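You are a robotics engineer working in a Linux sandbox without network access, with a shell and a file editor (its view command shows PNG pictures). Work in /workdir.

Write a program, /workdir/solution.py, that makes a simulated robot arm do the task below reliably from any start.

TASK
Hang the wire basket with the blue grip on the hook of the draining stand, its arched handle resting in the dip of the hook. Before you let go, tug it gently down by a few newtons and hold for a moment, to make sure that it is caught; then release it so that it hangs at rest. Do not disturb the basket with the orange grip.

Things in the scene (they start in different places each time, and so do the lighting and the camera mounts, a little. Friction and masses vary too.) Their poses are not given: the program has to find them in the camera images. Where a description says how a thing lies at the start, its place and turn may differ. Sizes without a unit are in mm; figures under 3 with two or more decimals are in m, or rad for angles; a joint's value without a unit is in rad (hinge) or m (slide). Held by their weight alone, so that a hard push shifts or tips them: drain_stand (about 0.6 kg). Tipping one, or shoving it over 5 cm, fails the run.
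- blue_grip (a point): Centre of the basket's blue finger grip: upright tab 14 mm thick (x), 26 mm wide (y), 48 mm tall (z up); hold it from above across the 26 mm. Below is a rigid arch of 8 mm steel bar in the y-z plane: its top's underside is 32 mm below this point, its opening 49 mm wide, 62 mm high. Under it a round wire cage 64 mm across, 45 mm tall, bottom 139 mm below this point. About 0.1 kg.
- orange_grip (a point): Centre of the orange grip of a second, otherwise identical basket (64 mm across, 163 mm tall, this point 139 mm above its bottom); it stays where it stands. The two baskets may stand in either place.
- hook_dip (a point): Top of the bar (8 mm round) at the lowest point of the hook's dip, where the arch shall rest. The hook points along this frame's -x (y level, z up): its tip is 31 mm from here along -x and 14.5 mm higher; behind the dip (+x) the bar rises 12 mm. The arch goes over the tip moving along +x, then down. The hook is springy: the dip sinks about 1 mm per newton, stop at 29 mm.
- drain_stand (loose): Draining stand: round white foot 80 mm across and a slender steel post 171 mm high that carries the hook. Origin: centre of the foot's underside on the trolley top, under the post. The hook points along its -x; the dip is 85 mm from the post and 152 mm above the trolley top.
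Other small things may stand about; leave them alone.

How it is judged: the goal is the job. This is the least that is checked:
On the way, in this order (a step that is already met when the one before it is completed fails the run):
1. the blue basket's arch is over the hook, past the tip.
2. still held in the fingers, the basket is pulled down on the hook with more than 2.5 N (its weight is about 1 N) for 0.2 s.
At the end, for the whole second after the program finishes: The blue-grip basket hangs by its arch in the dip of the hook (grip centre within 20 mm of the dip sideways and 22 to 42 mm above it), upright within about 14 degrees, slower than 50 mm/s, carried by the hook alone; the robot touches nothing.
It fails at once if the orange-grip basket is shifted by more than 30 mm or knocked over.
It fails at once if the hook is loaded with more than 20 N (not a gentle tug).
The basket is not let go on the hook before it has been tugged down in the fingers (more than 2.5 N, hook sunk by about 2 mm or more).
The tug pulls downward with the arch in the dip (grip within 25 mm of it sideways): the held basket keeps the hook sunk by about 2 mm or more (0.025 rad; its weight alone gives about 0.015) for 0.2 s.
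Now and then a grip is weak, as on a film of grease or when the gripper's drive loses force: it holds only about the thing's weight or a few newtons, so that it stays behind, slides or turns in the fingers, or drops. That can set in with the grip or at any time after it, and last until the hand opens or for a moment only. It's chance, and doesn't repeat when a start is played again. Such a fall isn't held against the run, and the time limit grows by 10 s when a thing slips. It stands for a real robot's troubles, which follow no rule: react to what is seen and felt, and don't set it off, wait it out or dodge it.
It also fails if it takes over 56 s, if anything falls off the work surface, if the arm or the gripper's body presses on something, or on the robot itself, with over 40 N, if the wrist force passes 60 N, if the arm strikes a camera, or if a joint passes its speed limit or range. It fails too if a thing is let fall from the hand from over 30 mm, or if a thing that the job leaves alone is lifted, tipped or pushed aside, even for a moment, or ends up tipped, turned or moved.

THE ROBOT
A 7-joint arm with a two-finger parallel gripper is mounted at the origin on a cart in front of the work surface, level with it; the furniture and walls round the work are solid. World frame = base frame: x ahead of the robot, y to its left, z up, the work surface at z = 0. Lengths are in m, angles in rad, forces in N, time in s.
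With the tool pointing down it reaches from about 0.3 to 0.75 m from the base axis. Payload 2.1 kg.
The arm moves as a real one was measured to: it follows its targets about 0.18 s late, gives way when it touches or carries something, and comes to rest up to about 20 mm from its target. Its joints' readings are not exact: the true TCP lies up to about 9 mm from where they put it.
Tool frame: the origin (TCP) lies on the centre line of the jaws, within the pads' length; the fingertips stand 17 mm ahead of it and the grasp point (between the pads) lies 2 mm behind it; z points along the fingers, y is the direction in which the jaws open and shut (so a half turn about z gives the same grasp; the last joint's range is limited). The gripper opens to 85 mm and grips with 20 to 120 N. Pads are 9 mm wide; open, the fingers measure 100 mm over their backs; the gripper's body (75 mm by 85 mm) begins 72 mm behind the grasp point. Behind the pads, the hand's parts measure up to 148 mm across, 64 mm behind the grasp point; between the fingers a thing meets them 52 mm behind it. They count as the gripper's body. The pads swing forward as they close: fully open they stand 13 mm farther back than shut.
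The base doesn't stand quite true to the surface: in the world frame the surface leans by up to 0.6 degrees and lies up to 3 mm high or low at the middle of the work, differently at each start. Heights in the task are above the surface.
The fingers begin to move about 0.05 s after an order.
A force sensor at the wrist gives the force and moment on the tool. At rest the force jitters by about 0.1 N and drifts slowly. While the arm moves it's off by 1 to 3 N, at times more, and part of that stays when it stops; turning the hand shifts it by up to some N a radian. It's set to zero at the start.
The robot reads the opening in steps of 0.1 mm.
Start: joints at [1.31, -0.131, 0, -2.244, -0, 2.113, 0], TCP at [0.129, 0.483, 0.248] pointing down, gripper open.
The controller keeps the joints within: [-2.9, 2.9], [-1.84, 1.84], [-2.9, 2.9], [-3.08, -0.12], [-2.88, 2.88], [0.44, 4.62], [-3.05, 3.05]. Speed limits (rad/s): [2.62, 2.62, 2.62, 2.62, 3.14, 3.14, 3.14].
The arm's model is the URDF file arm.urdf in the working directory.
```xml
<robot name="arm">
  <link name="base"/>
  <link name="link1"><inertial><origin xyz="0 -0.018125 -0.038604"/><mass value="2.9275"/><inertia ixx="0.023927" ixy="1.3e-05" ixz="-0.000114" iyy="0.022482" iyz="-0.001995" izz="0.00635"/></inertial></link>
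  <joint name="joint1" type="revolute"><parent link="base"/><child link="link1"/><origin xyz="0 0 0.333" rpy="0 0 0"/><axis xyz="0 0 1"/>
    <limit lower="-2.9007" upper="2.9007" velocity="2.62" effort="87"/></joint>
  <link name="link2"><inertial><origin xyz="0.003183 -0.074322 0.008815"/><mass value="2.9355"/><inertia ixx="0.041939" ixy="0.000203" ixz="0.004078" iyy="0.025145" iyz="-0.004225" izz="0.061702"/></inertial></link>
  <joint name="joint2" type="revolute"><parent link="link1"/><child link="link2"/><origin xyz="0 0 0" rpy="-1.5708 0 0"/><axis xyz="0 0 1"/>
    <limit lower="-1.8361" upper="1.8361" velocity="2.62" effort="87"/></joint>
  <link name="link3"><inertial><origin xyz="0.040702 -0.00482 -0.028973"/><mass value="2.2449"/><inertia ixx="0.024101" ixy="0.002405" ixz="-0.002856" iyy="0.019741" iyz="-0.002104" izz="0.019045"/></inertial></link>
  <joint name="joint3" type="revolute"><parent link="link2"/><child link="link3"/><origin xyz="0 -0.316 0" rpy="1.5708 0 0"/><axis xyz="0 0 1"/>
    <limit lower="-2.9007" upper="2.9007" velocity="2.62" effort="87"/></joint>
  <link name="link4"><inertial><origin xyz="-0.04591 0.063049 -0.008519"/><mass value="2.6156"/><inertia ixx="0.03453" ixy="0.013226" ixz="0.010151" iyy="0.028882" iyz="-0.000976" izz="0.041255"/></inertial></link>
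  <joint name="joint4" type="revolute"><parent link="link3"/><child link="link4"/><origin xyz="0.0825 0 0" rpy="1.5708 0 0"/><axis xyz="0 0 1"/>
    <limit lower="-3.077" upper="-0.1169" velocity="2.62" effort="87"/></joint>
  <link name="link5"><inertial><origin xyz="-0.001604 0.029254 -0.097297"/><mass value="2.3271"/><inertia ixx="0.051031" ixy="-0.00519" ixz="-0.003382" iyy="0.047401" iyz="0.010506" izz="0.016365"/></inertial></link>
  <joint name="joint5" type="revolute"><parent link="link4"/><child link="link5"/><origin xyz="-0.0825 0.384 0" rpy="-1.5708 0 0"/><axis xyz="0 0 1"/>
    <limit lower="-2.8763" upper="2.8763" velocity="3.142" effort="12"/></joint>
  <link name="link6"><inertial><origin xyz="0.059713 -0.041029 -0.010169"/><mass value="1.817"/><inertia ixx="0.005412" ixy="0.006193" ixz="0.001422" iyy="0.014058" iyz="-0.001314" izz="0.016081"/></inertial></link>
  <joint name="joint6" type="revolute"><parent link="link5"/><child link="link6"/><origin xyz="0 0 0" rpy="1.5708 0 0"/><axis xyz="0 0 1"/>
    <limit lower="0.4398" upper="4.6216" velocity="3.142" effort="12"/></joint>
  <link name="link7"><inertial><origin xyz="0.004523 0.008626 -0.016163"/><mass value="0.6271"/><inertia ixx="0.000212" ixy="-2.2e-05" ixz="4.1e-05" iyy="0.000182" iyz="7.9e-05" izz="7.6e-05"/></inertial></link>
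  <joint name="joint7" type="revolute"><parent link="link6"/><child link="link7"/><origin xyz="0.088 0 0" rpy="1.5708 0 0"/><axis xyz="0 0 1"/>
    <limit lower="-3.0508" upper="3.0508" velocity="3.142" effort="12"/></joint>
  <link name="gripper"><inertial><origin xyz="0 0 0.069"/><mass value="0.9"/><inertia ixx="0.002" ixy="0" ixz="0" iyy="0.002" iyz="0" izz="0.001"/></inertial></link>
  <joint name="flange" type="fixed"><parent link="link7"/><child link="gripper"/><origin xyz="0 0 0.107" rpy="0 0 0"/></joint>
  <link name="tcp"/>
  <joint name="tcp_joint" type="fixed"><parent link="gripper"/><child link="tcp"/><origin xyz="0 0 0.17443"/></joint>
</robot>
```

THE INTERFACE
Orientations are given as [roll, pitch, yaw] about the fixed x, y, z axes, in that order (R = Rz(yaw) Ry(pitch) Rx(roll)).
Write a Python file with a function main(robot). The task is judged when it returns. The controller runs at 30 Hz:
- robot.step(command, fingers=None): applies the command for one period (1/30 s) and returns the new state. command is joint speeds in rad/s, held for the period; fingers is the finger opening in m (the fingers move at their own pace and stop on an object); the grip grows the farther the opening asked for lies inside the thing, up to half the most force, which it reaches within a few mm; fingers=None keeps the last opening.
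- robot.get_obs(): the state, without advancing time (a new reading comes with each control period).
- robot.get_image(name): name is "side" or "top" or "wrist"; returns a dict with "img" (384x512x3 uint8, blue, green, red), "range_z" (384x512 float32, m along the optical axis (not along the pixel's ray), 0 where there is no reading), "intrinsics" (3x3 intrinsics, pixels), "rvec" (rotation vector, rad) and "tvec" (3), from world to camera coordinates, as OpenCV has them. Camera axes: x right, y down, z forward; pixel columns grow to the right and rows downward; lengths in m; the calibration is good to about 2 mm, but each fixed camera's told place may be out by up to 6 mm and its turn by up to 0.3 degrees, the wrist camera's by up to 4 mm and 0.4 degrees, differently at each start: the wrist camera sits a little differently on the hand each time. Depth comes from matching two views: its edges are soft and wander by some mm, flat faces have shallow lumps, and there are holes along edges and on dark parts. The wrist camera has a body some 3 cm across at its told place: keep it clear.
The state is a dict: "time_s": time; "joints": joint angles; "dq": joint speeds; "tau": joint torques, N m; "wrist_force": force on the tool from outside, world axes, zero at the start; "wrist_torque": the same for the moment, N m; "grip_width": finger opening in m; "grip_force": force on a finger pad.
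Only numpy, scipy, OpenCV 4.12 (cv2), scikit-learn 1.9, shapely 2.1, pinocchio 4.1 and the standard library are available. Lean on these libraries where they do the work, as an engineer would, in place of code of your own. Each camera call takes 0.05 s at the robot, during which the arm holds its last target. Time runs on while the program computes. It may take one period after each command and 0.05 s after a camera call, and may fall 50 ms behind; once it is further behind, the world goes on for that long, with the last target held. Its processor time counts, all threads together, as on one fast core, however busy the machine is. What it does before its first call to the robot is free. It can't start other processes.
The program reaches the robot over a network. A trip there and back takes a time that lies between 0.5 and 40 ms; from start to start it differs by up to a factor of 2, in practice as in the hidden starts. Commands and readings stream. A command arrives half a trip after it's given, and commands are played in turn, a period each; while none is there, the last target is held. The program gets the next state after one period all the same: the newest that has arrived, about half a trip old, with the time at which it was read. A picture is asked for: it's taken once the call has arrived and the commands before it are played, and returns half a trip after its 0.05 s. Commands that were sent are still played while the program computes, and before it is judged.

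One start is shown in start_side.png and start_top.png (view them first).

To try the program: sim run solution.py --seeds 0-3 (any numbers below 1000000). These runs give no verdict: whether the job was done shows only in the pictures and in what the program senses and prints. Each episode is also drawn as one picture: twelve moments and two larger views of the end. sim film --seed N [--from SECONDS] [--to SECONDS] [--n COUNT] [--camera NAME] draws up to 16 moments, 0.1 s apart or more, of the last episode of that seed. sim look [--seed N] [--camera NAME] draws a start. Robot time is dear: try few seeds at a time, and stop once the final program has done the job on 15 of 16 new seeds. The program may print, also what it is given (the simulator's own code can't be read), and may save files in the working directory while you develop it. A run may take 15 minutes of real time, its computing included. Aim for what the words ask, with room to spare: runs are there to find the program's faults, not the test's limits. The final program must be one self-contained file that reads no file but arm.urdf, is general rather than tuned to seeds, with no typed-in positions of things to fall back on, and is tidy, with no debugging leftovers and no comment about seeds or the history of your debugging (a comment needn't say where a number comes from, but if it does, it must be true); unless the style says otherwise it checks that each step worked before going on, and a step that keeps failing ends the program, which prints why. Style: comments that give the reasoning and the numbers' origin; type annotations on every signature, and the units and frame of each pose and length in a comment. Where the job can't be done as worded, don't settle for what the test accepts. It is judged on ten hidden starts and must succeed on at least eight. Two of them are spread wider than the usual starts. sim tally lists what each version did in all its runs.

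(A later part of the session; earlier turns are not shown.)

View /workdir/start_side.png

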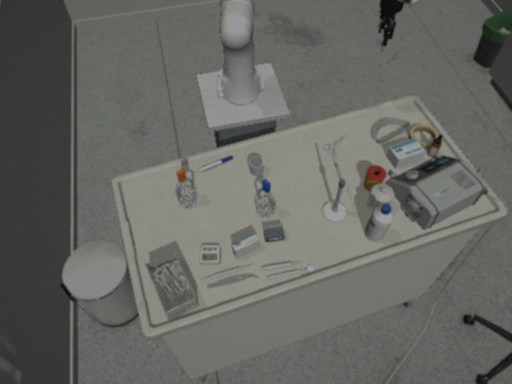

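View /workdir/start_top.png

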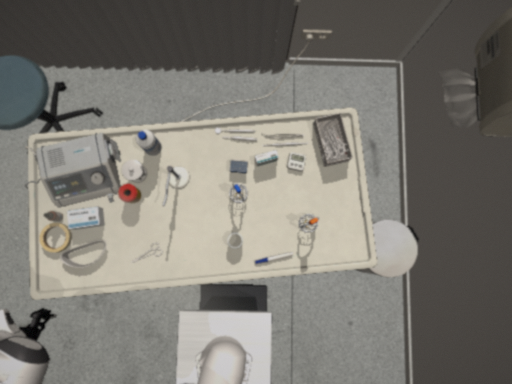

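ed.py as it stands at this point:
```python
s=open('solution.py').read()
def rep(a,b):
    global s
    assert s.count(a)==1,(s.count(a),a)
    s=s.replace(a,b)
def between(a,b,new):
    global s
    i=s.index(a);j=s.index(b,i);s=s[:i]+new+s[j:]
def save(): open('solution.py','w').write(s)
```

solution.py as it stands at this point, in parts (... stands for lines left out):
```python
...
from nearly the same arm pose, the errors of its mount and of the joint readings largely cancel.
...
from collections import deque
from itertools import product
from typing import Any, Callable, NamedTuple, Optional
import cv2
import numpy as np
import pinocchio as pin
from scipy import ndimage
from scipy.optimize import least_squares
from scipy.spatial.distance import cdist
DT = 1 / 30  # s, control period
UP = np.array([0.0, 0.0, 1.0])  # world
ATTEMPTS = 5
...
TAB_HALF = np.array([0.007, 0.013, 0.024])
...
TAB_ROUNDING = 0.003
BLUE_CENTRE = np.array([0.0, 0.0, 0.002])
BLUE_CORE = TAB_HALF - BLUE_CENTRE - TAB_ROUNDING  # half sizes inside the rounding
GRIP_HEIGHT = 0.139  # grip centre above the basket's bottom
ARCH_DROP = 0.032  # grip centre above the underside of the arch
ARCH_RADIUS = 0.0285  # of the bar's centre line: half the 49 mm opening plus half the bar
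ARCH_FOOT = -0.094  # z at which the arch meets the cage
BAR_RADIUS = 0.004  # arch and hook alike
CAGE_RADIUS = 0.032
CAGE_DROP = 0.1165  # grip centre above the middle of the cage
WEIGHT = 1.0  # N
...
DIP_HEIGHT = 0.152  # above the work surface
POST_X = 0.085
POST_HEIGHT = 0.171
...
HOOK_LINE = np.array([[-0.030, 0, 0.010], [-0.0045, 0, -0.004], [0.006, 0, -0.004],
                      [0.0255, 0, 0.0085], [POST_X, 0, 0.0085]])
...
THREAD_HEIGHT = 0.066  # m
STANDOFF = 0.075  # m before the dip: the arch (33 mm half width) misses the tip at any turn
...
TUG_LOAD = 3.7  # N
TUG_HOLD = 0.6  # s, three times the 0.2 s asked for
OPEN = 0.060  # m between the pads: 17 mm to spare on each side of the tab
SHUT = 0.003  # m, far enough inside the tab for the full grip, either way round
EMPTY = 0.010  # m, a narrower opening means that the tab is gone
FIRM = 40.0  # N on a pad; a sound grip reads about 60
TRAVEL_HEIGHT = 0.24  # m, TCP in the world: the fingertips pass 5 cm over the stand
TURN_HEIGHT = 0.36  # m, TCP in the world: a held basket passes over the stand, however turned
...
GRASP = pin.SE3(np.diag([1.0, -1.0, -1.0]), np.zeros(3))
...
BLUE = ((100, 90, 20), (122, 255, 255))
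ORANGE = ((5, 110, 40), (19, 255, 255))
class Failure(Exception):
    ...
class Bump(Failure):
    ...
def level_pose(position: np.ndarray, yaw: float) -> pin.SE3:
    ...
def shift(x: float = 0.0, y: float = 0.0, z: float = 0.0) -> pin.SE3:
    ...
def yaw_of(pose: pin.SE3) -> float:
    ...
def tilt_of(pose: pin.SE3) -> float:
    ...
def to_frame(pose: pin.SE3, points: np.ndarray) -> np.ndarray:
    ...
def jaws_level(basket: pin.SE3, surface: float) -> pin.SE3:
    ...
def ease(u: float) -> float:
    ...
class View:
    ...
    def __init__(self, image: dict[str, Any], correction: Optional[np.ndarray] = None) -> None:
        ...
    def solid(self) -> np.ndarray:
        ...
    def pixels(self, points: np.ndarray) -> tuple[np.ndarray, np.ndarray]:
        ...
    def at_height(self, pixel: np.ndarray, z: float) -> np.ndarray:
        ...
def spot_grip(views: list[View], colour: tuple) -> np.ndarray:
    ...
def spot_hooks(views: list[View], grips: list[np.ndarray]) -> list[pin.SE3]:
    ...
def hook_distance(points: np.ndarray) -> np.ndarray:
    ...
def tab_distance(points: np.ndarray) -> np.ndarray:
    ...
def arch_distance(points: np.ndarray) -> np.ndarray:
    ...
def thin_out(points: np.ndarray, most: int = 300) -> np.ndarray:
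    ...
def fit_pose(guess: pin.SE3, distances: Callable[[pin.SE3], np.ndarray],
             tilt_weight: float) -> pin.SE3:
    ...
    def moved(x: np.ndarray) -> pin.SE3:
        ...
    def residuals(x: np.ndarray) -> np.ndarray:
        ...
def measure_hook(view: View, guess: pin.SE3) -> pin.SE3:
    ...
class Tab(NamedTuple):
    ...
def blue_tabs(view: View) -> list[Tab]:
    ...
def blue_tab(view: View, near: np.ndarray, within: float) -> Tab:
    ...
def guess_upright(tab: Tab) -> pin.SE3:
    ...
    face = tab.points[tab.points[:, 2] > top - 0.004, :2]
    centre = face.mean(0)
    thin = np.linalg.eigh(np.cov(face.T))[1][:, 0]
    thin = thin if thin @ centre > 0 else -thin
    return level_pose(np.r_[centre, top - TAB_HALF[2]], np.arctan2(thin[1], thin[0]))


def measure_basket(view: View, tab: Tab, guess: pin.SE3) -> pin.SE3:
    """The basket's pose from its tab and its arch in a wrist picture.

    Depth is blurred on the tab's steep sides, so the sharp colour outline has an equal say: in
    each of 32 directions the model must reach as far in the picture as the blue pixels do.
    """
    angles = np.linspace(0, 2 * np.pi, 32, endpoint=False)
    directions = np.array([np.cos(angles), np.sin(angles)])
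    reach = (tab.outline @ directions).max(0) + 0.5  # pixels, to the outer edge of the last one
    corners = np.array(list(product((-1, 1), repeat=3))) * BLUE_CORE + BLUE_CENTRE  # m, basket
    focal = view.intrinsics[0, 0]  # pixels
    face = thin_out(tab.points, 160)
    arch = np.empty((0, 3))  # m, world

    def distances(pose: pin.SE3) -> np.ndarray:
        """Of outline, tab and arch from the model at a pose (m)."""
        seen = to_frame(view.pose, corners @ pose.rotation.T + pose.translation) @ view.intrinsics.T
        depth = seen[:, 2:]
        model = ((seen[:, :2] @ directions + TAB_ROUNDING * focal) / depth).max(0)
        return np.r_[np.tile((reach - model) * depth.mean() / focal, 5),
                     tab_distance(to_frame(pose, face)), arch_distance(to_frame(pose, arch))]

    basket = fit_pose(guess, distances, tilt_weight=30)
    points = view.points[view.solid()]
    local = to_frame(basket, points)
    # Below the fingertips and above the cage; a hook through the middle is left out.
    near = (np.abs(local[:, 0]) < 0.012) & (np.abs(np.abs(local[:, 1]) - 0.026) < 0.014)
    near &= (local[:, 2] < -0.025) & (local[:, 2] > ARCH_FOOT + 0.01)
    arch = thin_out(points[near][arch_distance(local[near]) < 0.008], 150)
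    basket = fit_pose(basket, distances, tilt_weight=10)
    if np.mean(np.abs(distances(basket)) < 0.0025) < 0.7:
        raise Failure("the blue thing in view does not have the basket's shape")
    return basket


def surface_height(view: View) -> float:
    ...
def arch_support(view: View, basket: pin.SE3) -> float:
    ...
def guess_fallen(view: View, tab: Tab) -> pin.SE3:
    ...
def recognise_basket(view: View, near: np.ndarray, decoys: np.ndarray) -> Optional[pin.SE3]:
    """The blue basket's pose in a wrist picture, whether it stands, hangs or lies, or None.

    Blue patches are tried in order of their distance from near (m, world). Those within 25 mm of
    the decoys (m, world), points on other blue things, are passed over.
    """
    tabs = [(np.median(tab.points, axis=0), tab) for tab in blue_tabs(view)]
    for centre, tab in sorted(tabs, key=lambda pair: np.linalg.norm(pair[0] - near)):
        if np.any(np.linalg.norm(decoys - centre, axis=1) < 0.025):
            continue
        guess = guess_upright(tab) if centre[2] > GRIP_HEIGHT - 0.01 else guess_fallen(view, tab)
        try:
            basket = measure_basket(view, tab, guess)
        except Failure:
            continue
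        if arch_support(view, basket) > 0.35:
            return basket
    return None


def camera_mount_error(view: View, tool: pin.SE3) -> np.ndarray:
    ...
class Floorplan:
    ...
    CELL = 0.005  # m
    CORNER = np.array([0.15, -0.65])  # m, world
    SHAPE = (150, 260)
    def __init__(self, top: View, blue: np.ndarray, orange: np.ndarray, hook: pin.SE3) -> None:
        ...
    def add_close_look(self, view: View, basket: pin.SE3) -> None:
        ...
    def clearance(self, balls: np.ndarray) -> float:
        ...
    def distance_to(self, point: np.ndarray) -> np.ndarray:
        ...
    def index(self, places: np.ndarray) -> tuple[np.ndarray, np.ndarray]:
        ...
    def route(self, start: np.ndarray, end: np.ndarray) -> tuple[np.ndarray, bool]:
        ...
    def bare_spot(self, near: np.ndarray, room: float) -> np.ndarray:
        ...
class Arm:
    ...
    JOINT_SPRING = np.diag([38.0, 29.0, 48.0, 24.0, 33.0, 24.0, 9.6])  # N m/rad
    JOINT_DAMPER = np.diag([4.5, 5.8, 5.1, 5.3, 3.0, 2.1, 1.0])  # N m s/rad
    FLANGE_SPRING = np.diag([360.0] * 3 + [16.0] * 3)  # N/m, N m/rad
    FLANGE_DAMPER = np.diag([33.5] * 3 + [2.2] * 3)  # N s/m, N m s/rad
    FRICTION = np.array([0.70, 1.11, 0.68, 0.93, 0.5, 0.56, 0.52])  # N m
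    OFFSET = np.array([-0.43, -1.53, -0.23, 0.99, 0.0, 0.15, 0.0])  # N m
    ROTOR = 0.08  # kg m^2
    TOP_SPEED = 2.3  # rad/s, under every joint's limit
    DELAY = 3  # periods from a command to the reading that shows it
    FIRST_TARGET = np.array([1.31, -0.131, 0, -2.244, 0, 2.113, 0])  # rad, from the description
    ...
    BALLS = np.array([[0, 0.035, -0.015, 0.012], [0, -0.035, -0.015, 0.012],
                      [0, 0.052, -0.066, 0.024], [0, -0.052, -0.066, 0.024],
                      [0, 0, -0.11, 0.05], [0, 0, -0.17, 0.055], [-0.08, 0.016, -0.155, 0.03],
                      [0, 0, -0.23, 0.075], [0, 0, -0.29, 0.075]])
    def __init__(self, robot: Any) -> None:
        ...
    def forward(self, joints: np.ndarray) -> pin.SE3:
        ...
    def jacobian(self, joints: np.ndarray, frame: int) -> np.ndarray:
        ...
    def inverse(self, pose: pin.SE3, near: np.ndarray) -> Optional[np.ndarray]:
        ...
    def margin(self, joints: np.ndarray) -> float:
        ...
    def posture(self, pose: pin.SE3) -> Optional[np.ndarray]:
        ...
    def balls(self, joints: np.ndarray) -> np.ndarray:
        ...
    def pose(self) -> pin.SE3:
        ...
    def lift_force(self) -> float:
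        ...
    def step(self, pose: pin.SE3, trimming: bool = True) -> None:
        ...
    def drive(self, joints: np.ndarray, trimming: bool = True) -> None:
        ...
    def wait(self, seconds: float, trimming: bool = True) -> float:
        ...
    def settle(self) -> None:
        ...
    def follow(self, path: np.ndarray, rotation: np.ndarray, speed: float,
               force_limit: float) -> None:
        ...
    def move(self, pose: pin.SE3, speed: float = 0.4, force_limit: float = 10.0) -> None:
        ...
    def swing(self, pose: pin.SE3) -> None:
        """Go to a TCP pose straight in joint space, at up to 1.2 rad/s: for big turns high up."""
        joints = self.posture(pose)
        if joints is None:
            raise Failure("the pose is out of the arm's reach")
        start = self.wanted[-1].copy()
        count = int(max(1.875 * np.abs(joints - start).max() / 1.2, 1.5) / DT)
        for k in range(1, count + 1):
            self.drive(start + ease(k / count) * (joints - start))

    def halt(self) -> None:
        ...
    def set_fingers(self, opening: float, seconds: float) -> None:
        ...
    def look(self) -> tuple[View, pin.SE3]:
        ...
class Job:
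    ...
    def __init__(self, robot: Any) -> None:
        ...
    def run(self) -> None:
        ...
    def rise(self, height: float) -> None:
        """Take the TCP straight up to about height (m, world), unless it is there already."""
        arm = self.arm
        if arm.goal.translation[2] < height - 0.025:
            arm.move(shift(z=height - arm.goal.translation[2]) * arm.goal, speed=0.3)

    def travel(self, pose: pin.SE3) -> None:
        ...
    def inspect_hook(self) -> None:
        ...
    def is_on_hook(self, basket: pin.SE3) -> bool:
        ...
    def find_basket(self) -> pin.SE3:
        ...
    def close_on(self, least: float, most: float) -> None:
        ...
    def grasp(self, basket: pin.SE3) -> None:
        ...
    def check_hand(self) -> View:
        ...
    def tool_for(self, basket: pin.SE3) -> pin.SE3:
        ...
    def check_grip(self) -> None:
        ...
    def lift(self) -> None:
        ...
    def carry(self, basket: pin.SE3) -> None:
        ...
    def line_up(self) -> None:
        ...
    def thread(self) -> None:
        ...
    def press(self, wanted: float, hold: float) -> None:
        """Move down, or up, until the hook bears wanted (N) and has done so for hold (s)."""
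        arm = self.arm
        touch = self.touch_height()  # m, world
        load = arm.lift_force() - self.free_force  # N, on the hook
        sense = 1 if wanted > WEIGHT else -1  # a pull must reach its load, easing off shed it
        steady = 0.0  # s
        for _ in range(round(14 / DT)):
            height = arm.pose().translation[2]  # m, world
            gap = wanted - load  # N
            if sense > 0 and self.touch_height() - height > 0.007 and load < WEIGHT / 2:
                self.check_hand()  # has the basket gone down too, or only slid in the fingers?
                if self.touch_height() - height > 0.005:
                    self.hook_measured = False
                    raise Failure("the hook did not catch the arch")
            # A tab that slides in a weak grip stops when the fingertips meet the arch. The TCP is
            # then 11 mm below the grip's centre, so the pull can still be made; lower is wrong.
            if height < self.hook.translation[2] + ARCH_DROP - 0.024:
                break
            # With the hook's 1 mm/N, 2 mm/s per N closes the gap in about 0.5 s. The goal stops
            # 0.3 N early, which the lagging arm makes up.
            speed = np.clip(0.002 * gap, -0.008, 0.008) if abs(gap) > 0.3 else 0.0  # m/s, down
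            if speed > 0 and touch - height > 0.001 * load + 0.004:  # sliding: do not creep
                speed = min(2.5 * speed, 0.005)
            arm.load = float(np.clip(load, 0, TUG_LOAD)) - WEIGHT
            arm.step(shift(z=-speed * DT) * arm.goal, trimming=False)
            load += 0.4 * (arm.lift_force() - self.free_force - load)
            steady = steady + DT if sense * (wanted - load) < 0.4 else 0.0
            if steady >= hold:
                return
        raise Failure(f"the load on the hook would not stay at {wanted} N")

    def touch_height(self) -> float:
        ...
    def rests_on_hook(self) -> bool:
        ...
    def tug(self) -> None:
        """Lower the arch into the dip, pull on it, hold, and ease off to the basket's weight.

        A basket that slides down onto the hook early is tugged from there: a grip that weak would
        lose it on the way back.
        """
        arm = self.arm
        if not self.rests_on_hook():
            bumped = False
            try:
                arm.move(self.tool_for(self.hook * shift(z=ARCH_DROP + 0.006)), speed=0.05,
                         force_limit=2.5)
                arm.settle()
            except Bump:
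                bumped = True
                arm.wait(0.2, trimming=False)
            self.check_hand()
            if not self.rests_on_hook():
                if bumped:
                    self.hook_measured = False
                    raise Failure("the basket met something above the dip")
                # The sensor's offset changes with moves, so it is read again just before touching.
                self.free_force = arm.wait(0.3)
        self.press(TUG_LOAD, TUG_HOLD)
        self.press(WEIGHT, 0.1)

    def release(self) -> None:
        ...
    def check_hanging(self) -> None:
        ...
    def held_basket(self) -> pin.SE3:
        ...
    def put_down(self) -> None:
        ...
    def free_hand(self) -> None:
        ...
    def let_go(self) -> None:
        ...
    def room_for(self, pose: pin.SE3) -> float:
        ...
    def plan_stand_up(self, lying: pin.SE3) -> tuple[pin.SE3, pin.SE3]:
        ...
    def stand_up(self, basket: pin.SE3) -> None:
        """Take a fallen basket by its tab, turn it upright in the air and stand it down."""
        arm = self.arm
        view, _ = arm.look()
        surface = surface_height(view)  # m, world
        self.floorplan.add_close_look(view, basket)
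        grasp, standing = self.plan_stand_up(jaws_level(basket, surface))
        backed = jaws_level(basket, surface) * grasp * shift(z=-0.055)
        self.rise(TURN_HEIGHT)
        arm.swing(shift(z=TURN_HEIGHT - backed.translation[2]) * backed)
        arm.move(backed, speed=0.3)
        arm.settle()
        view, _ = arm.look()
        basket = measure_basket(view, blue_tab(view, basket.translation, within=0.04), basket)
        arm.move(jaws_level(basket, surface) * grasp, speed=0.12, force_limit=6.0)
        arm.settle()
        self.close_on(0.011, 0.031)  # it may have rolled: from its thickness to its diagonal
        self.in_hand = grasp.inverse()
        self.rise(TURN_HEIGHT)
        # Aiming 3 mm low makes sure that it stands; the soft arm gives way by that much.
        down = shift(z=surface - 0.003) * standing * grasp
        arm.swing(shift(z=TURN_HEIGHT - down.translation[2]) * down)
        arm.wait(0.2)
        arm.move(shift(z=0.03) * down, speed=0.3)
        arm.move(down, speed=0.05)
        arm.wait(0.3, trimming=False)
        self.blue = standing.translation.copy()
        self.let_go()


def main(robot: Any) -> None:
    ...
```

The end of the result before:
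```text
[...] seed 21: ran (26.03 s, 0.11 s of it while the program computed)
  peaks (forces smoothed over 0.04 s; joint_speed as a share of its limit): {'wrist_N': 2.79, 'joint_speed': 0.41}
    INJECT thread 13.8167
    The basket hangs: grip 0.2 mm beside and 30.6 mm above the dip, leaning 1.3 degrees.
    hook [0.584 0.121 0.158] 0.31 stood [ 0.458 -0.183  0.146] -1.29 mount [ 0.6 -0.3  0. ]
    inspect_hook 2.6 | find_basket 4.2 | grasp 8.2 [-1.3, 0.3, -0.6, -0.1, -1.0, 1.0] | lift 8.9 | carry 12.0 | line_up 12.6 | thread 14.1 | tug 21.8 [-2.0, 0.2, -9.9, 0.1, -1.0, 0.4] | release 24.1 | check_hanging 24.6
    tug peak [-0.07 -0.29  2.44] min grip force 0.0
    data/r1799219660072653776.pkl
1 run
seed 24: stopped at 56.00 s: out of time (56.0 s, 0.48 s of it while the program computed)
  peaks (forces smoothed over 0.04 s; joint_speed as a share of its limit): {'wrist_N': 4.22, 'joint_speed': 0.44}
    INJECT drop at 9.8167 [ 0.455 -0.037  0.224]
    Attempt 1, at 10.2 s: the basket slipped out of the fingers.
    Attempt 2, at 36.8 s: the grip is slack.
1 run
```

```bash
cd /workdir; python3 - <<'E'
from ed import *
rep("def measure_basket(view: View, tab: Tab, guess: pin.SE3) ->","def measure_basket(view: View, tab: Tab, guess: pin.SE3, fitting: float = 0.7) ->")
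rep("as far in the picture as the blue pixels do.\n","as far in the picture as the blue pixels do.\n    At least the share fitting of the data must end within 2.5 mm of the model.\n")
rep("< 0.0025) < 0.7:","< 0.0025) < fitting:")
rep("            basket = measure_basket(view, tab, guess)\n","            basket = measure_basket(view, tab, guess, fitting=0.8)\n")
rep("arm.goal, speed=0.3)","arm.goal, speed=0.45)")
rep("arm.move(backed, speed=0.3)","arm.move(backed)")
rep("        arm.wait(0.2)\n        arm.move(shift(z=0.03) * down, speed=0.3)","        arm.move(shift(z=0.02) * down)")
rep("at up to 1.2 rad/s","at up to 1.5 rad/s");rep(".max() / 1.2, 1.5)",".max() / 1.5, 1.5)")
rep('''            gap = wanted - load  # N
''','''            gap = wanted - load  # N
            if sense > 0:
                # The sensor's offset can jump. Up to 1 N of the reading is not believed unless the
                # hook has sunk to match it, at 1 mm/N with 1 mm allowed for the camera.
                gap += float(np.clip(load - max(touch - height + 0.001, 0) / 0.001, 0, 1))
''')
rep("sense * (wanted - load) < 0.4","sense * gap < 0.4")
rep('''        self.press(TUG_LOAD, TUG_HOLD)
''','''        touch = self.touch_height()  # m, world
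        self.press(TUG_LOAD, TUG_HOLD)
        load = arm.wait(0.1, trimming=False) - self.free_force  # N
        print(f"Tugged: {load:.1f} N on the hook, the hand "
              f"{(touch - arm.pose().translation[2]) * 1000:.1f} mm below first touch.")
''')
save()
E
awk 'length>100{print FNR": "length}' solution.py; sed -n '1,/^class Job/p' solution.py
```

```text
"""Hang the blue-grip basket on the draining stand's hook, tug it, and let go.

The fixed cameras say roughly where things are. The wrist camera then measures the hook, the
basket, and how the basket sits in the fingers. As one camera measures both hook and held basket
from nearly the same arm pose, the errors of its mount and of the joint readings largely cancel.

Units are m, rad, N and s. Frames:
  world   the robot's base frame, z up.
  tool    origin at the TCP, z along the fingers, y along the jaws' travel.
  basket  origin at the centre of the grip tab, x through its thickness, y across it, z up.
  hook    origin on top of the bar in the dip, x from the tip towards the post, z up.
A pose is a pinocchio SE3, given in the world frame unless its comment says otherwise.
"""
from collections import deque
from itertools import product
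from typing import Any, Callable, NamedTuple, Optional

import cv2
import numpy as np
import pinocchio as pin
from scipy import ndimage
from scipy.optimize import least_squares
from scipy.spatial.distance import cdist

DT = 1 / 30  # s, control period
UP = np.array([0.0, 0.0, 1.0])  # world
ATTEMPTS = 5

# --- The basket, from the task's description (m, basket frame) ---
TAB_HALF = np.array([0.007, 0.013, 0.024])
# As wrist pictures show the blue part: rounded edges, and a steel neck in place of its lowest 4 mm.
TAB_ROUNDING = 0.003
BLUE_CENTRE = np.array([0.0, 0.0, 0.002])
BLUE_CORE = TAB_HALF - BLUE_CENTRE - TAB_ROUNDING  # half sizes inside the rounding
GRIP_HEIGHT = 0.139  # grip centre above the basket's bottom
ARCH_DROP = 0.032  # grip centre above the underside of the arch
ARCH_RADIUS = 0.0285  # of the bar's centre line: half the 49 mm opening plus half the bar
ARCH_FOOT = -0.094  # z at which the arch meets the cage
BAR_RADIUS = 0.004  # arch and hook alike
CAGE_RADIUS = 0.032
CAGE_DROP = 0.1165  # grip centre above the middle of the cage
WEIGHT = 1.0  # N

# --- The stand (m, hook frame) ---
DIP_HEIGHT = 0.152  # above the work surface
POST_X = 0.085
POST_HEIGHT = 0.171
# The bar's centre line: its ends from the description, its bends from wrist-camera depth.
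HOOK_LINE = np.array([[-0.030, 0, 0.010], [-0.0045, 0, -0.004], [0.006, 0, -0.004],
                      [0.0255, 0, 0.0085], [POST_X, 0, 0.0085]])

# --- How the job is done ---
# Grip centre above the dip while threading. The arch's top then clears the tip by 19 mm and the
# cage passes 20 mm under the bar.
THREAD_HEIGHT = 0.066  # m
STANDOFF = 0.075  # m before the dip: the arch (33 mm half width) misses the tip at any turn
# Load on the hook in the tug, weight included. It must pass 2.5 N, but the stand tips at about
# 0.6 kg * g * 40 mm / (85 - 40) mm = 5.2 N.
TUG_LOAD = 3.7  # N
TUG_HOLD = 0.6  # s, three times the 0.2 s asked for
OPEN = 0.060  # m between the pads: 17 mm to spare on each side of the tab
SHUT = 0.003  # m, far enough inside the tab for the full grip, either way round
EMPTY = 0.010  # m, a narrower opening means that the tab is gone
FIRM = 40.0  # N on a pad; a sound grip reads about 60
TRAVEL_HEIGHT = 0.24  # m, TCP in the world: the fingertips pass 5 cm over the stand
TURN_HEIGHT = 0.36  # m, TCP in the world: a held basket passes over the stand, however turned
# Tool pose in the basket frame: pointing down, TCP at the grip centre. The fingertips then stop
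# about 10 mm above the arch.
GRASP = pin.SE3(np.diag([1.0, -1.0, -1.0]), np.zeros(3))

# OpenCV HSV ranges, wide enough for the grips in light and in shadow.
BLUE = ((100, 90, 20), (122, 255, 255))
ORANGE = ((5, 110, 40), (19, 255, 255))


class Failure(Exception):
    """A step did not work; the text says why."""


class Bump(Failure):
    """A guarded move met a force."""


def level_pose(position: np.ndarray, yaw: float) -> pin.SE3:
    """The pose with z up at a position (m, world), turned by yaw (rad)."""
    return pin.SE3(pin.rpy.rpyToMatrix(0.0, 0.0, yaw), np.asarray(position, float))


def shift(x: float = 0.0, y: float = 0.0, z: float = 0.0) -> pin.SE3:
    """A translation (m): in the world frame left of a pose, in the pose's own frame right of it."""
    return pin.SE3(np.eye(3), np.array([x, y, z], float))


def yaw_of(pose: pin.SE3) -> float:
    """Heading (rad, world) of the pose's x axis."""
    return float(np.arctan2(pose.rotation[1, 0], pose.rotation[0, 0]))


def tilt_of(pose: pin.SE3) -> float:
    """Angle (rad) between the pose's z axis and the vertical."""
    return float(np.arccos(np.clip(pose.rotation[2, 2], -1, 1)))


def to_frame(pose: pin.SE3, points: np.ndarray) -> np.ndarray:
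    """World points (m) expressed in the pose's frame."""
    return (points - pose.translation) @ pose.rotation


def jaws_level(basket: pin.SE3, surface: float) -> pin.SE3:
    """A fallen basket's pose rolled about its axis so that y is level and x points up.

    It is raised if need be to keep the fingertips off the surface (height in m, world).
    """
    axis = basket.rotation[:, 2]
    across = np.cross(axis, UP) / np.linalg.norm(axis[:2])
    place = np.r_[basket.translation[:2], max(basket.translation[2], surface + 0.021)]
    return pin.SE3(np.c_[np.cross(across, axis), across, axis], place)


def ease(u: float) -> float:
    """Minimum-jerk progress from 0 to 1; its peak rate is 1.875."""
    u = min(u, 1.0)
    return u ** 3 * (10 - 15 * u + 6 * u * u)


# ------------------------------------------------------------------------------------ seeing

class View:
    """One camera picture with the world point (m) of each pixel."""

    def __init__(self, image: dict[str, Any], correction: Optional[np.ndarray] = None) -> None:
        """correction (m, world) is added to the camera's told place."""
        self.colour = image["img"]
        self.hsv = cv2.cvtColor(self.colour, cv2.COLOR_BGR2HSV)
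        self.depth = image["range_z"]  # m
        self.intrinsics = np.array(image["intrinsics"], float)
        rotation = cv2.Rodrigues(np.array(image["rvec"], float))[0].T
        place = -rotation @ np.ravel(image["tvec"])  # m, world
        self.pose = pin.SE3(rotation, place if correction is None else place + correction)
        self.unproject = rotation @ np.linalg.inv(self.intrinsics)
        rows, columns = np.indices(self.depth.shape, np.float32)
        scaled = cv2.merge([columns * self.depth, rows * self.depth, self.depth])
        self.points = cv2.transform(scaled, np.c_[self.unproject, self.pose.translation])

    def solid(self) -> np.ndarray:
        """Mask of the pixels on a surface, without those smeared across a depth edge."""
        kernel = np.ones((3, 3), np.uint8)
        known = self.depth > 0
        nearest = cv2.erode(np.where(known, self.depth, np.float32(np.inf)), kernel)
        return known & (cv2.dilate(self.depth, kernel) - nearest < 0.006)

    def pixels(self, points: np.ndarray) -> tuple[np.ndarray, np.ndarray]:
        """Rows and columns of world points (m), clipped to the picture."""
        seen = to_frame(self.pose, points) @ self.intrinsics.T
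        seen = np.rint(seen[..., :2] / seen[..., 2:]).astype(int)
        height, width = self.depth.shape
        return np.clip(seen[..., 1], 0, height - 1), np.clip(seen[..., 0], 0, width - 1)

    def at_height(self, pixel: np.ndarray, z: float) -> np.ndarray:
        """The world point (m) at which the ray of a (column, row) pixel has the height z (m)."""
        ray = self.unproject @ np.r_[pixel, 1.0]
        return self.pose.translation + ray * (z - self.pose.translation[2]) / ray[2]


def spot_grip(views: list[View], colour: tuple) -> np.ndarray:
    """Rough centre (m, world) of a standing basket's grip, from the two fixed cameras.

    Both must see the colour at the grip's height, which rules out pens and boxes, and little
    else may be tall around it, which rules out bottle caps.
    """
    candidates = []
    for view in views:
        count, _, stats, centres = cv2.connectedComponentsWithStats(cv2.inRange(view.hsv, *colour))
        tall = (view.depth > 0) & (np.abs(view.points[..., 2] - 0.165) < 0.085)
        bulk = cv2.blur(tall.astype(np.float32), (29, 29))  # about 0.1 at a grip, 0.4 at a bottle
        candidates.append([(view.at_height(centres[k], GRIP_HEIGHT), stats[k, cv2.CC_STAT_AREA],
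                            bulk[int(centres[k, 1]), int(centres[k, 0])])
                           for k in range(1, count) if 5 <= stats[k, cv2.CC_STAT_AREA] < 200])
    best, best_cost = None, np.inf
    for first, first_area, first_bulk in candidates[0]:
        for second, second_area, second_bulk in candidates[1]:
            gap = np.linalg.norm(first - second)  # m
            cost = gap / 0.03 + (first_bulk + second_bulk) / 0.3 + 20 / (first_area + second_area)
            if gap < 0.035 and first_bulk + second_bulk > 0.01 and cost < best_cost:
                best, best_cost = (first + second) / 2, cost
    if best is None:
        raise Failure("the fixed cameras show no standing basket with that grip")
    return best


def spot_hooks(views: list[View], grips: list[np.ndarray]) -> list[pin.SE3]:
    """Rough poses that the hook may have, the likeliest first, from the two fixed cameras.

    The bar is two pixels wide and shows as a thin line of raised or missing depth. Every raised
    point is tried as the post, with every heading. The outline must lie on such lines in both
    pictures, and the white foot must lie on the work surface below. The baskets' arches look much
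    the same, so posts near the grips (m, world) are left out.
    """
    ridges, posts = [], []
    for view in views:
        height = view.points[..., 2]
        marked = ((view.depth == 0) | ((height > 0.06) & (height < 0.22))).astype(np.float32)
        ridge = cv2.GaussianBlur(marked, (0, 0), 1.2) - 1.3 * cv2.blur(marked, (21, 21))
        ridges.append(ridge)
        raised = (view.depth > 0) & (height > 0.11) & (height < 0.2) & (ridge > 0.15)
        posts.append(view.points[raised][:, :2])
    posts = np.unique(np.rint(np.vstack(posts) / 0.005), axis=0) * 0.005  # m, world
    posts = posts[(posts[:, 0] > 0.2) & (np.linalg.norm(posts, axis=1) < 0.95)]  # ahead, in reach
    for grip in grips:
        posts = posts[np.linalg.norm(posts - grip[:2], axis=1) > 0.06]
    if not len(posts):
        raise Failure("the fixed cameras show no stand")
    along = np.r_[np.linspace(HOOK_LINE[0, 0], POST_X, 8), [POST_X] * 3]  # m, hook frame
    heights = np.r_[np.interp(along[:8], HOOK_LINE[:, 0], HOOK_LINE[:, 2]), -0.012, -0.037, -0.062]
    yaws = np.radians(np.arange(-180, 180, 4))
    headings = np.c_[np.cos(yaws), np.sin(yaws)]
    outline = np.empty((len(posts), len(yaws), len(along), 3))  # m, world
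    outline[..., :2] = posts[:, None, None] + headings[:, None] * (along - POST_X)[:, None]
    outline[..., 2] = DIP_HEIGHT + heights
    score = sum(ridge[view.pixels(outline)].mean(-1) for view, ridge in zip(views, ridges))
    # Rings (m, world) just inside and just outside the foot's 40 mm radius.
    foot, around = (np.pad(posts[:, None] + radius * headings[::3], ((0, 0), (0, 0), (0, 1)))
                    for radius in (0.03, 0.052))
    for view in views:
        low = np.mean(np.abs(view.points[view.pixels(foot)][..., 2]) < 0.03, axis=1)
        inside, outside = (np.median(view.hsv[view.pixels(ring)][..., 2], axis=1) + 1
                           for ring in (foot, around))
        score += (0.3 * low + 2 * np.clip(inside / outside - 1, 0, 0.15))[:, None]
    hooks = []
    while len(hooks) < 3 and score.max() > -np.inf:
        post, turn = np.unravel_index(score.argmax(), score.shape)
        dip = np.r_[posts[post] - POST_X * headings[turn], DIP_HEIGHT]  # m, world
        hooks.append(level_pose(dip, yaws[turn]))
        score[np.linalg.norm(posts - posts[post], axis=1) < 0.04] = -np.inf
    return hooks


def hook_distance(points: np.ndarray) -> np.ndarray:
    """Signed distance (m) of points (m, hook frame) from the bar's upper surface.

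    The camera cannot see the underside, so points below the centre line count as ever deeper.
    """
    segments = np.diff(HOOK_LINE, axis=0)
    offsets = points[:, None] - HOOK_LINE[:-1]
    share = np.clip((offsets * segments).sum(-1) / (segments ** 2).sum(-1), 0, 1)
    offsets = offsets - share[..., None] * segments
    x, y, z = offsets[np.arange(len(points)), (offsets ** 2).sum(-1).argmin(1)].T
    return np.sqrt(x ** 2 + y ** 2 + np.maximum(z, 0) ** 2) + np.minimum(z, 0) - BAR_RADIUS


def tab_distance(points: np.ndarray) -> np.ndarray:
    """Signed distance (m) of points (m, basket frame) from the tab's surface."""
    beyond = np.abs(points - BLUE_CENTRE) - BLUE_CORE
    return (np.linalg.norm(np.maximum(beyond, 0), axis=1) + np.minimum(beyond.max(1), 0)
            - TAB_ROUNDING)


def arch_distance(points: np.ndarray) -> np.ndarray:
    """Signed distance (m) of points (m, basket frame) from a half ring on two straight legs."""
    above_centre = np.maximum(points[:, 2] + ARCH_DROP - BAR_RADIUS + ARCH_RADIUS, 0)
    return np.hypot(np.hypot(points[:, 1], above_centre) - ARCH_RADIUS, points[:, 0]) - BAR_RADIUS


def thin_out(points: np.ndarray, most: int = 300) -> np.ndarray:
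    """An even sample of the points, to keep a fit quick."""
    return points[::len(points) // most + 1]


def fit_pose(guess: pin.SE3, distances: Callable[[pin.SE3], np.ndarray],
             tilt_weight: float) -> pin.SE3:
    """The pose near guess that brings the distances (m) to zero, ignoring stray points.

    tilt_weight (mm per rad) holds the z axis to the guess's.
    """
    def moved(x: np.ndarray) -> pin.SE3:
        """x: shift in mm and turn in 0.02 rad (1 mm at 50 mm), in the frame of the guess."""
        return guess * pin.SE3(pin.exp3(x[3:] / 50), x[:3] / 1000)

    def residuals(x: np.ndarray) -> np.ndarray:
        """Cauchy-weighted distances, on the 1 mm scale of the depth noise, and the tilt."""
        error = distances(moved(x)) * 1000
        return np.r_[np.sign(error) * np.sqrt(np.log1p(error ** 2)), x[3:5] / 50 * tilt_weight]

    return moved(least_squares(residuals, np.zeros(6), ftol=1e-4, max_nfev=25).x)


def measure_hook(view: View, guess: pin.SE3) -> pin.SE3:
    """The hook's pose from a wrist picture taken above it."""
    points = view.points[view.solid()]
    points = points[np.abs(points[:, 2] - guess.translation[2] - 0.008) < 0.025]
    hook = guess
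    for reach in (0.028, 0.006):  # m: first as far as the guess may be out, then only the bar
        local = to_frame(hook, points)
        near = (local[:, 0] < POST_X - 0.015) & (np.abs(local[:, 1]) < reach + BAR_RADIUS)
        bar = thin_out(points[near][np.abs(hook_distance(local[near])) < reach])
        if len(bar) < 60:
            raise Failure("the wrist camera sees no hook where it was expected")
        hook = fit_pose(hook, lambda pose: hook_distance(to_frame(pose, bar)), tilt_weight=500)
    local = to_frame(hook, bar)
    on_bar = np.abs(hook_distance(local)) < 0.0015
    if on_bar.mean() < 0.7 or local[on_bar, 0].min() > -0.025 or local[on_bar, 0].max() < 0.035:
< truncated lines 302-531 >
...ray) -> tuple[np.ndarray, np.ndarray]:
        """Grid indices of x, y places (m, world)."""
        cell = np.rint((places - self.CORNER) / self.CELL).astype(int)
        cell = np.clip(cell, 0, np.array(self.SHAPE) - 1)
        return cell[..., 0], cell[..., 1]

    def route(self, start: np.ndarray, end: np.ndarray) -> tuple[np.ndarray, bool]:
        """A smooth x, y path (m, world) for the basket, and whether it misses all tall things.

        It is the best of a family of cubic Bezier curves: short, well away from tall things, and
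        where it can be over bare surface and off the edge, in case the basket slips out.
        """
        u = np.linspace(0, 1, 50)[:, None]
        steps = np.linspace(-0.18, 0.18, 7)  # m
        bends = np.stack(np.meshgrid(steps, steps), -1).reshape(-1, 1, 2)
        paths = (start + u * (end - start) + 3 * u * (1 - u) ** 2 * bends[:, None]
                 + 3 * u ** 2 * (1 - u) * bends[None]).reshape(-1, len(u), 2)
        cells = self.index(paths)
        to_tall = self.to_tall[cells]
        stride = np.linalg.norm(np.diff(paths, axis=1), axis=-1)
        crowding = (60 * np.maximum(1 - to_tall / 0.08, 0) ** 2
                    + 8 * np.maximum(1 - self.to_taken[cells] / 0.06, 0)
                    + 25 * np.maximum(1 - self.to_edge[cells] / 0.15, 0)
                    + 1000 * np.maximum(np.abs(np.linalg.norm(paths, axis=-1) - 0.53) - 0.2, 0))
        kinks = np.linalg.norm(np.diff(paths, 2, axis=1), axis=-1) / (stride[:, 1:] + 1e-6)
        cost = (stride * (1 + crowding[:, 1:])).sum(1) + 1.0 * (kinks ** 2).sum(1)
        # 15 mm to spare beside the cage, except close to an end that has less.
        needed = CAGE_RADIUS + 0.015  # m
        for k in (0, -1):
            away = np.linalg.norm(paths - paths[0, k], axis=-1)  # m
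            needed = np.minimum(needed, to_tall[0, k] - self.CELL + 0.2 * away)
        clear = np.all(to_tall >= needed, axis=1)
        best = np.argmin(cost + 100 * ~clear)
        return paths[best], bool(clear[best])

    def bare_spot(self, near: np.ndarray, room: float) -> np.ndarray:
        """The bare x, y (m, world) closest to near (m, world), room (m) clear of tall things."""
        reachable = np.abs(np.linalg.norm(self.cells, axis=-1) - 0.53) < 0.17
        lack = np.maximum(0.05 - self.to_taken, 0) + np.maximum(room - self.to_tall, 0)  # m
        lack += np.maximum(0.09 - self.to_edge, 0)
        cost = np.where(reachable, self.distance_to(near) + 20 * lack, np.inf)
        return self.cells[np.unravel_index(cost.argmin(), self.SHAPE)]


# ------------------------------------------------------------------------------------ moving

class Arm:
    """Leads the TCP along poses, making up for the soft joint controller.

    The controller acts as a spring and damper in joint space plus one at the flange, against dry
    friction and a steady offset. The figures are rounded from a fit to recorded free moves, except
    joint 5's, which did not move in them and has its neighbours' friction. The target is set ahead
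    of the wanted joint angles by the stretch that gives the torque needed.
    """

    JOINT_SPRING = np.diag([38.0, 29.0, 48.0, 24.0, 33.0, 24.0, 9.6])  # N m/rad
    JOINT_DAMPER = np.diag([4.5, 5.8, 5.1, 5.3, 3.0, 2.1, 1.0])  # N m s/rad
    FLANGE_SPRING = np.diag([360.0] * 3 + [16.0] * 3)  # N/m, N m/rad
    FLANGE_DAMPER = np.diag([33.5] * 3 + [2.2] * 3)  # N s/m, N m s/rad
    FRICTION = np.array([0.70, 1.11, 0.68, 0.93, 0.5, 0.56, 0.52])  # N m
    OFFSET = np.array([-0.43, -1.53, -0.23, 0.99, 0.0, 0.15, 0.0])  # N m
    ROTOR = 0.08  # kg m^2
    TOP_SPEED = 2.3  # rad/s, under every joint's limit
    DELAY = 3  # periods from a command to the reading that shows it
    FIRST_TARGET = np.array([1.31, -0.131, 0, -2.244, 0, 2.113, 0])  # rad, from the description
    # Balls round the fingers, knuckles, gripper body, camera and wrist: x, y, z, radius (m, tool).
    BALLS = np.array([[0, 0.035, -0.015, 0.012], [0, -0.035, -0.015, 0.012],
                      [0, 0.052, -0.066, 0.024], [0, -0.052, -0.066, 0.024],
                      [0, 0, -0.11, 0.05], [0, 0, -0.17, 0.055], [-0.08, 0.016, -0.155, 0.03],
                      [0, 0, -0.23, 0.075], [0, 0, -0.29, 0.075]])

    def __init__(self, robot: Any) -> None:
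        self.model = pin.buildModelFromUrdf("arm.urdf")
        self.data = self.model.createData()
        self.tcp = self.model.getFrameId("tcp")
        self.flange = self.model.getFrameId("gripper")
        self.robot = robot
        self.state = robot.get_obs()
        self.target = self.FIRST_TARGET.copy()  # rad: the sum of all speeds sent
        self.wanted = deque([np.array(self.state["joints"])] * (self.DELAY + 1), self.DELAY + 1)
        self.goal = self.pose()  # the TCP pose being asked for
        self.trim = np.zeros(7)  # N m, integral action for what the model misses
        self.load = 0.0  # N, upward force on the tool to be braced against
        self.opening: Optional[float] = None  # m, asked of the fingers
        self.holding = False
        first = View(robot.get_image("wrist"))
        self.mount = self.goal.actInv(first.pose)  # told camera pose, tool frame
        self.mount_error = camera_mount_error(first, self.goal)  # m, tool frame

    def forward(self, joints: np.ndarray) -> pin.SE3:
        """TCP pose at the joint angles (rad)."""
        pin.framesForwardKinematics(self.model, self.data, joints)
        return self.data.oMf[self.tcp].copy()

    def jacobian(self, joints: np.ndarray, frame: int) -> np.ndarray:
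        """Jacobian of a frame, in world axes."""
        return pin.computeFrameJacobian(self.model, self.data, joints, frame,
                                        pin.LOCAL_WORLD_ALIGNED)

    def inverse(self, pose: pin.SE3, near: np.ndarray) -> Optional[np.ndarray]:
        """Joint angles (rad) close to near (rad) for a TCP pose, or None if it is out of reach.

        Joint 3 stays as it is, which keeps the elbow up.
        """
        joints = near.copy()
        for _ in range(25):
            now = self.forward(joints)
            error = np.r_[pose.translation - now.translation,
                          pin.log3(pose.rotation @ now.rotation.T)]
            if np.abs(error).max() < 1e-6:
                break
            jacobian = self.jacobian(joints, self.tcp)
            jacobian[:, 2] = 0
            change = jacobian.T @ np.linalg.solve(jacobian @ jacobian.T + 1e-5 * np.eye(6), error)
            joints += change / max(1.0, np.abs(change).max() / 0.5)
        return joints if np.abs(error).max() < 1e-3 and self.margin(joints) > 0.05 else None

    def margin(self, joints: np.ndarray) -> float:
        """Least distance (rad) of the joint angles from their limits."""
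        return float(np.minimum(joints - self.model.lowerPositionLimit,
                                self.model.upperPositionLimit - joints).min())

    def posture(self, pose: pin.SE3) -> Optional[np.ndarray]:
        """Comfortable joint angles (rad) for a far-off TCP pose, or None if there are none."""
        bearing = np.arctan2(pose.translation[1], pose.translation[0])
        twist = (bearing - yaw_of(pose) + np.pi) % (2 * np.pi) - np.pi
        joints = self.inverse(pose, np.array([bearing, 0.2, 0, -2.0, 0, 2.2, twist]))
        # At pi, joint 6 lines joints 5 and 7 up, and the hand cannot be steered.
        if joints is None or self.margin(joints) < 0.2 or joints[5] > np.pi - 0.3:
            return None
        return joints

    def balls(self, joints: np.ndarray) -> np.ndarray:
        """The hand and wrist at the joint angles, as rows of x, y, z, radius (m, world)."""
        tool = self.forward(joints)
        hand = np.c_[self.BALLS[:, :3] @ tool.rotation.T + tool.translation, self.BALLS[:, 3]]
        return np.vstack([hand, np.r_[self.data.oMi[6].translation, 0.1]])

    def pose(self) -> pin.SE3:
        """TCP pose by the joints' readings."""
        return self.forward(np.array(self.state["joints"]))

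    def lift_force(self) -> float:
        """Upward force on the tool (N), with the sensor's offset."""
        return float(self.state["wrist_force"][2])

    def step(self, pose: pin.SE3, trimming: bool = True) -> None:
        """One period towards a TCP pose."""
        joints = self.inverse(pose, self.wanted[-1])
        if joints is None or np.abs(joints - self.wanted[-1]).max() > self.TOP_SPEED * DT:
            raise Failure("the arm cannot follow the path")
        self.drive(joints, trimming)

    def drive(self, joints: np.ndarray, trimming: bool = True) -> None:
        """One period towards joint angles (rad). Raises Failure if a held basket is lost."""
        speed = (joints - self.wanted[-1]) / DT
        acceleration = (speed - (self.wanted[-1] - self.wanted[-2]) / DT) / DT
        acceleration = np.clip(acceleration, -4, 4)  # rad/s^2: a sudden stop is not made harder
        self.goal = self.forward(joints)
        self.wanted.append(joints)
        error = self.wanted[0] - self.state["joints"]

        flange = self.jacobian(joints, self.flange)
        spring = self.JOINT_SPRING + flange.T @ self.FLANGE_SPRING @ flange
        damper = self.JOINT_DAMPER + flange.T @ self.FLANGE_DAMPER @ flange
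        if trimming and np.abs(speed).max() < 0.1:  # at speed, the error is mostly timing
            self.trim = np.clip(self.trim + DT * spring @ np.clip(error, -0.005, 0.005), -0.6, 0.6)
        inertia = pin.crba(self.model, self.data, joints) + self.ROTOR * np.eye(7)
        # Friction is met in the direction of travel or, at rest, of the remaining error. Just
        # under its full size is used, so that this term cannot set a joint hunting.
        direction = np.clip(speed / 0.003 + error / 0.002, -1, 1)
        torque = (damper @ speed + inertia @ acceleration + 0.9 * self.FRICTION * direction
                  + self.OFFSET + self.trim - self.jacobian(joints, self.tcp)[2] * self.load)
        command = (joints + np.linalg.solve(spring, torque) - self.target) / DT
        command /= max(1.0, np.abs(command).max() / self.TOP_SPEED)
        self.target += command * DT
        self.state = self.robot.step(command, self.opening)
        if self.holding and self.state["grip_width"] < EMPTY:
            self.holding, self.load = False, 0.0
            raise Failure("the basket slipped out of the fingers")

    def wait(self, seconds: float, trimming: bool = True) -> float:
        """Stay at the goal; returns the mean upward force (N) over that time."""
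        forces = []
        for _ in range(round(seconds / DT)):
            self.step(self.goal, trimming)
            forces.append(self.lift_force())
        return float(np.mean(forces))

    def settle(self) -> None:
        """Wait until the arm rests within 2 mm of the goal, or for 1 s if it will not."""
        self.wait((self.DELAY + 1) * DT)
        for _ in range(30):
            miss = np.linalg.norm(self.pose().translation - self.goal.translation)  # m
            if miss < 0.002 and np.abs(self.state["dq"]).max() < 0.015:
                return
            self.step(self.goal)
        if miss > 0.008:
            raise Failure(f"the arm stopped {miss * 1000:.0f} mm short of its goal")

    def follow(self, path: np.ndarray, rotation: np.ndarray, speed: float,
               force_limit: float) -> None:
        """Lead the TCP along points (m, world) at up to speed (m/s), turning it to rotation.

        Stops with a Bump if the wrist force changes by more than force_limit (N).
        """
        travelled = np.r_[0, np.cumsum(np.linalg.norm(np.diff(path, axis=0), axis=1) + 1e-9)]
        start = self.goal.rotation.copy()
        turn = pin.log3(start.T @ rotation)
        # The second term keeps the acceleration under 1 m/s^2, the third the turn under 1.3 rad/s.
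        seconds = max(1.875 * travelled[-1] / speed, np.sqrt(5.8 * travelled[-1]),
                      1.875 * np.linalg.norm(turn) / 1.3, 0.3)
        if len(path) > 2:  # a bend, too, is taken at under 1 m/s^2, were it at the fastest point
            ahead = np.gradient(path, travelled, axis=0)
            curvature = np.linalg.norm(np.gradient(ahead, travelled, axis=0), axis=1).max()  # 1/m
            seconds = max(seconds, 1.875 * travelled[-1] * np.sqrt(min(curvature, 100.0)))
        count = int(np.ceil(seconds / DT))
        resting = np.array(self.state["wrist_force"])  # N, world
        felt = np.zeros(3)  # N, world, smoothed over about 0.1 s
        for k in range(1, count + 1):
            share = ease(k / count)
            place = np.array([np.interp(share * travelled[-1], travelled, axis) for axis in path.T])
            self.step(pin.SE3(start @ pin.exp3(share * turn), place))
            felt += 0.35 * (self.state["wrist_force"] - resting - felt)
            if np.linalg.norm(felt) > force_limit:
                self.halt()
                raise Bump("the hand ran into something")

    def move(self, pose: pin.SE3, speed: float = 0.4, force_limit: float = 10.0) -> None:
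        """Lead the TCP straight to a pose at up to speed (m/s); force_limit (N) as in follow."""
        self.follow(np.array([self.goal.translation, pose.translation]), pose.rotation, speed,
                    force_limit)

    def swing(self, pose: pin.SE3) -> None:
        """Go to a TCP pose straight in joint space, at up to 1.5 rad/s: for big turns high up."""
        joints = self.posture(pose)
        if joints is None:
            raise Failure("the pose is out of the arm's reach")
        start = self.wanted[-1].copy()
        count = int(max(1.875 * np.abs(joints - start).max() / 1.5, 1.5) / DT)
        for k in range(1, count + 1):
            self.drive(start + ease(k / count) * (joints - start))

    def halt(self) -> None:
        """Stop pushing: take where the arm is as the goal."""
        self.wanted.extend([np.array(self.state["joints"])] * len(self.wanted))
        self.goal = self.pose()

    def set_fingers(self, opening: float, seconds: float) -> None:
        """Ramp the fingers to an opening (m), so that they do not knock the basket, and wait."""
        for value in np.linspace(self.state["grip_width"], opening, round(seconds / DT)):
            self.opening = float(value)
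            self.step(self.goal, trimming=False)
        for _ in range(30):
            before = self.state["grip_width"]
            self.wait(2 * DT, trimming=False)
            if abs(self.state["grip_width"] - before) < 0.0003:
                return

    def look(self) -> tuple[View, pin.SE3]:
        """A wrist picture, and the TCP pose at which it was taken."""
        correction = self.pose().rotation @ self.mount_error  # m, world
        view = View(self.robot.get_image("wrist"), correction)
        return view, shift(*-correction) * view.pose * self.mount.inverse()


# ----------------------------------------------------------------------------------- the job

class Job:
```

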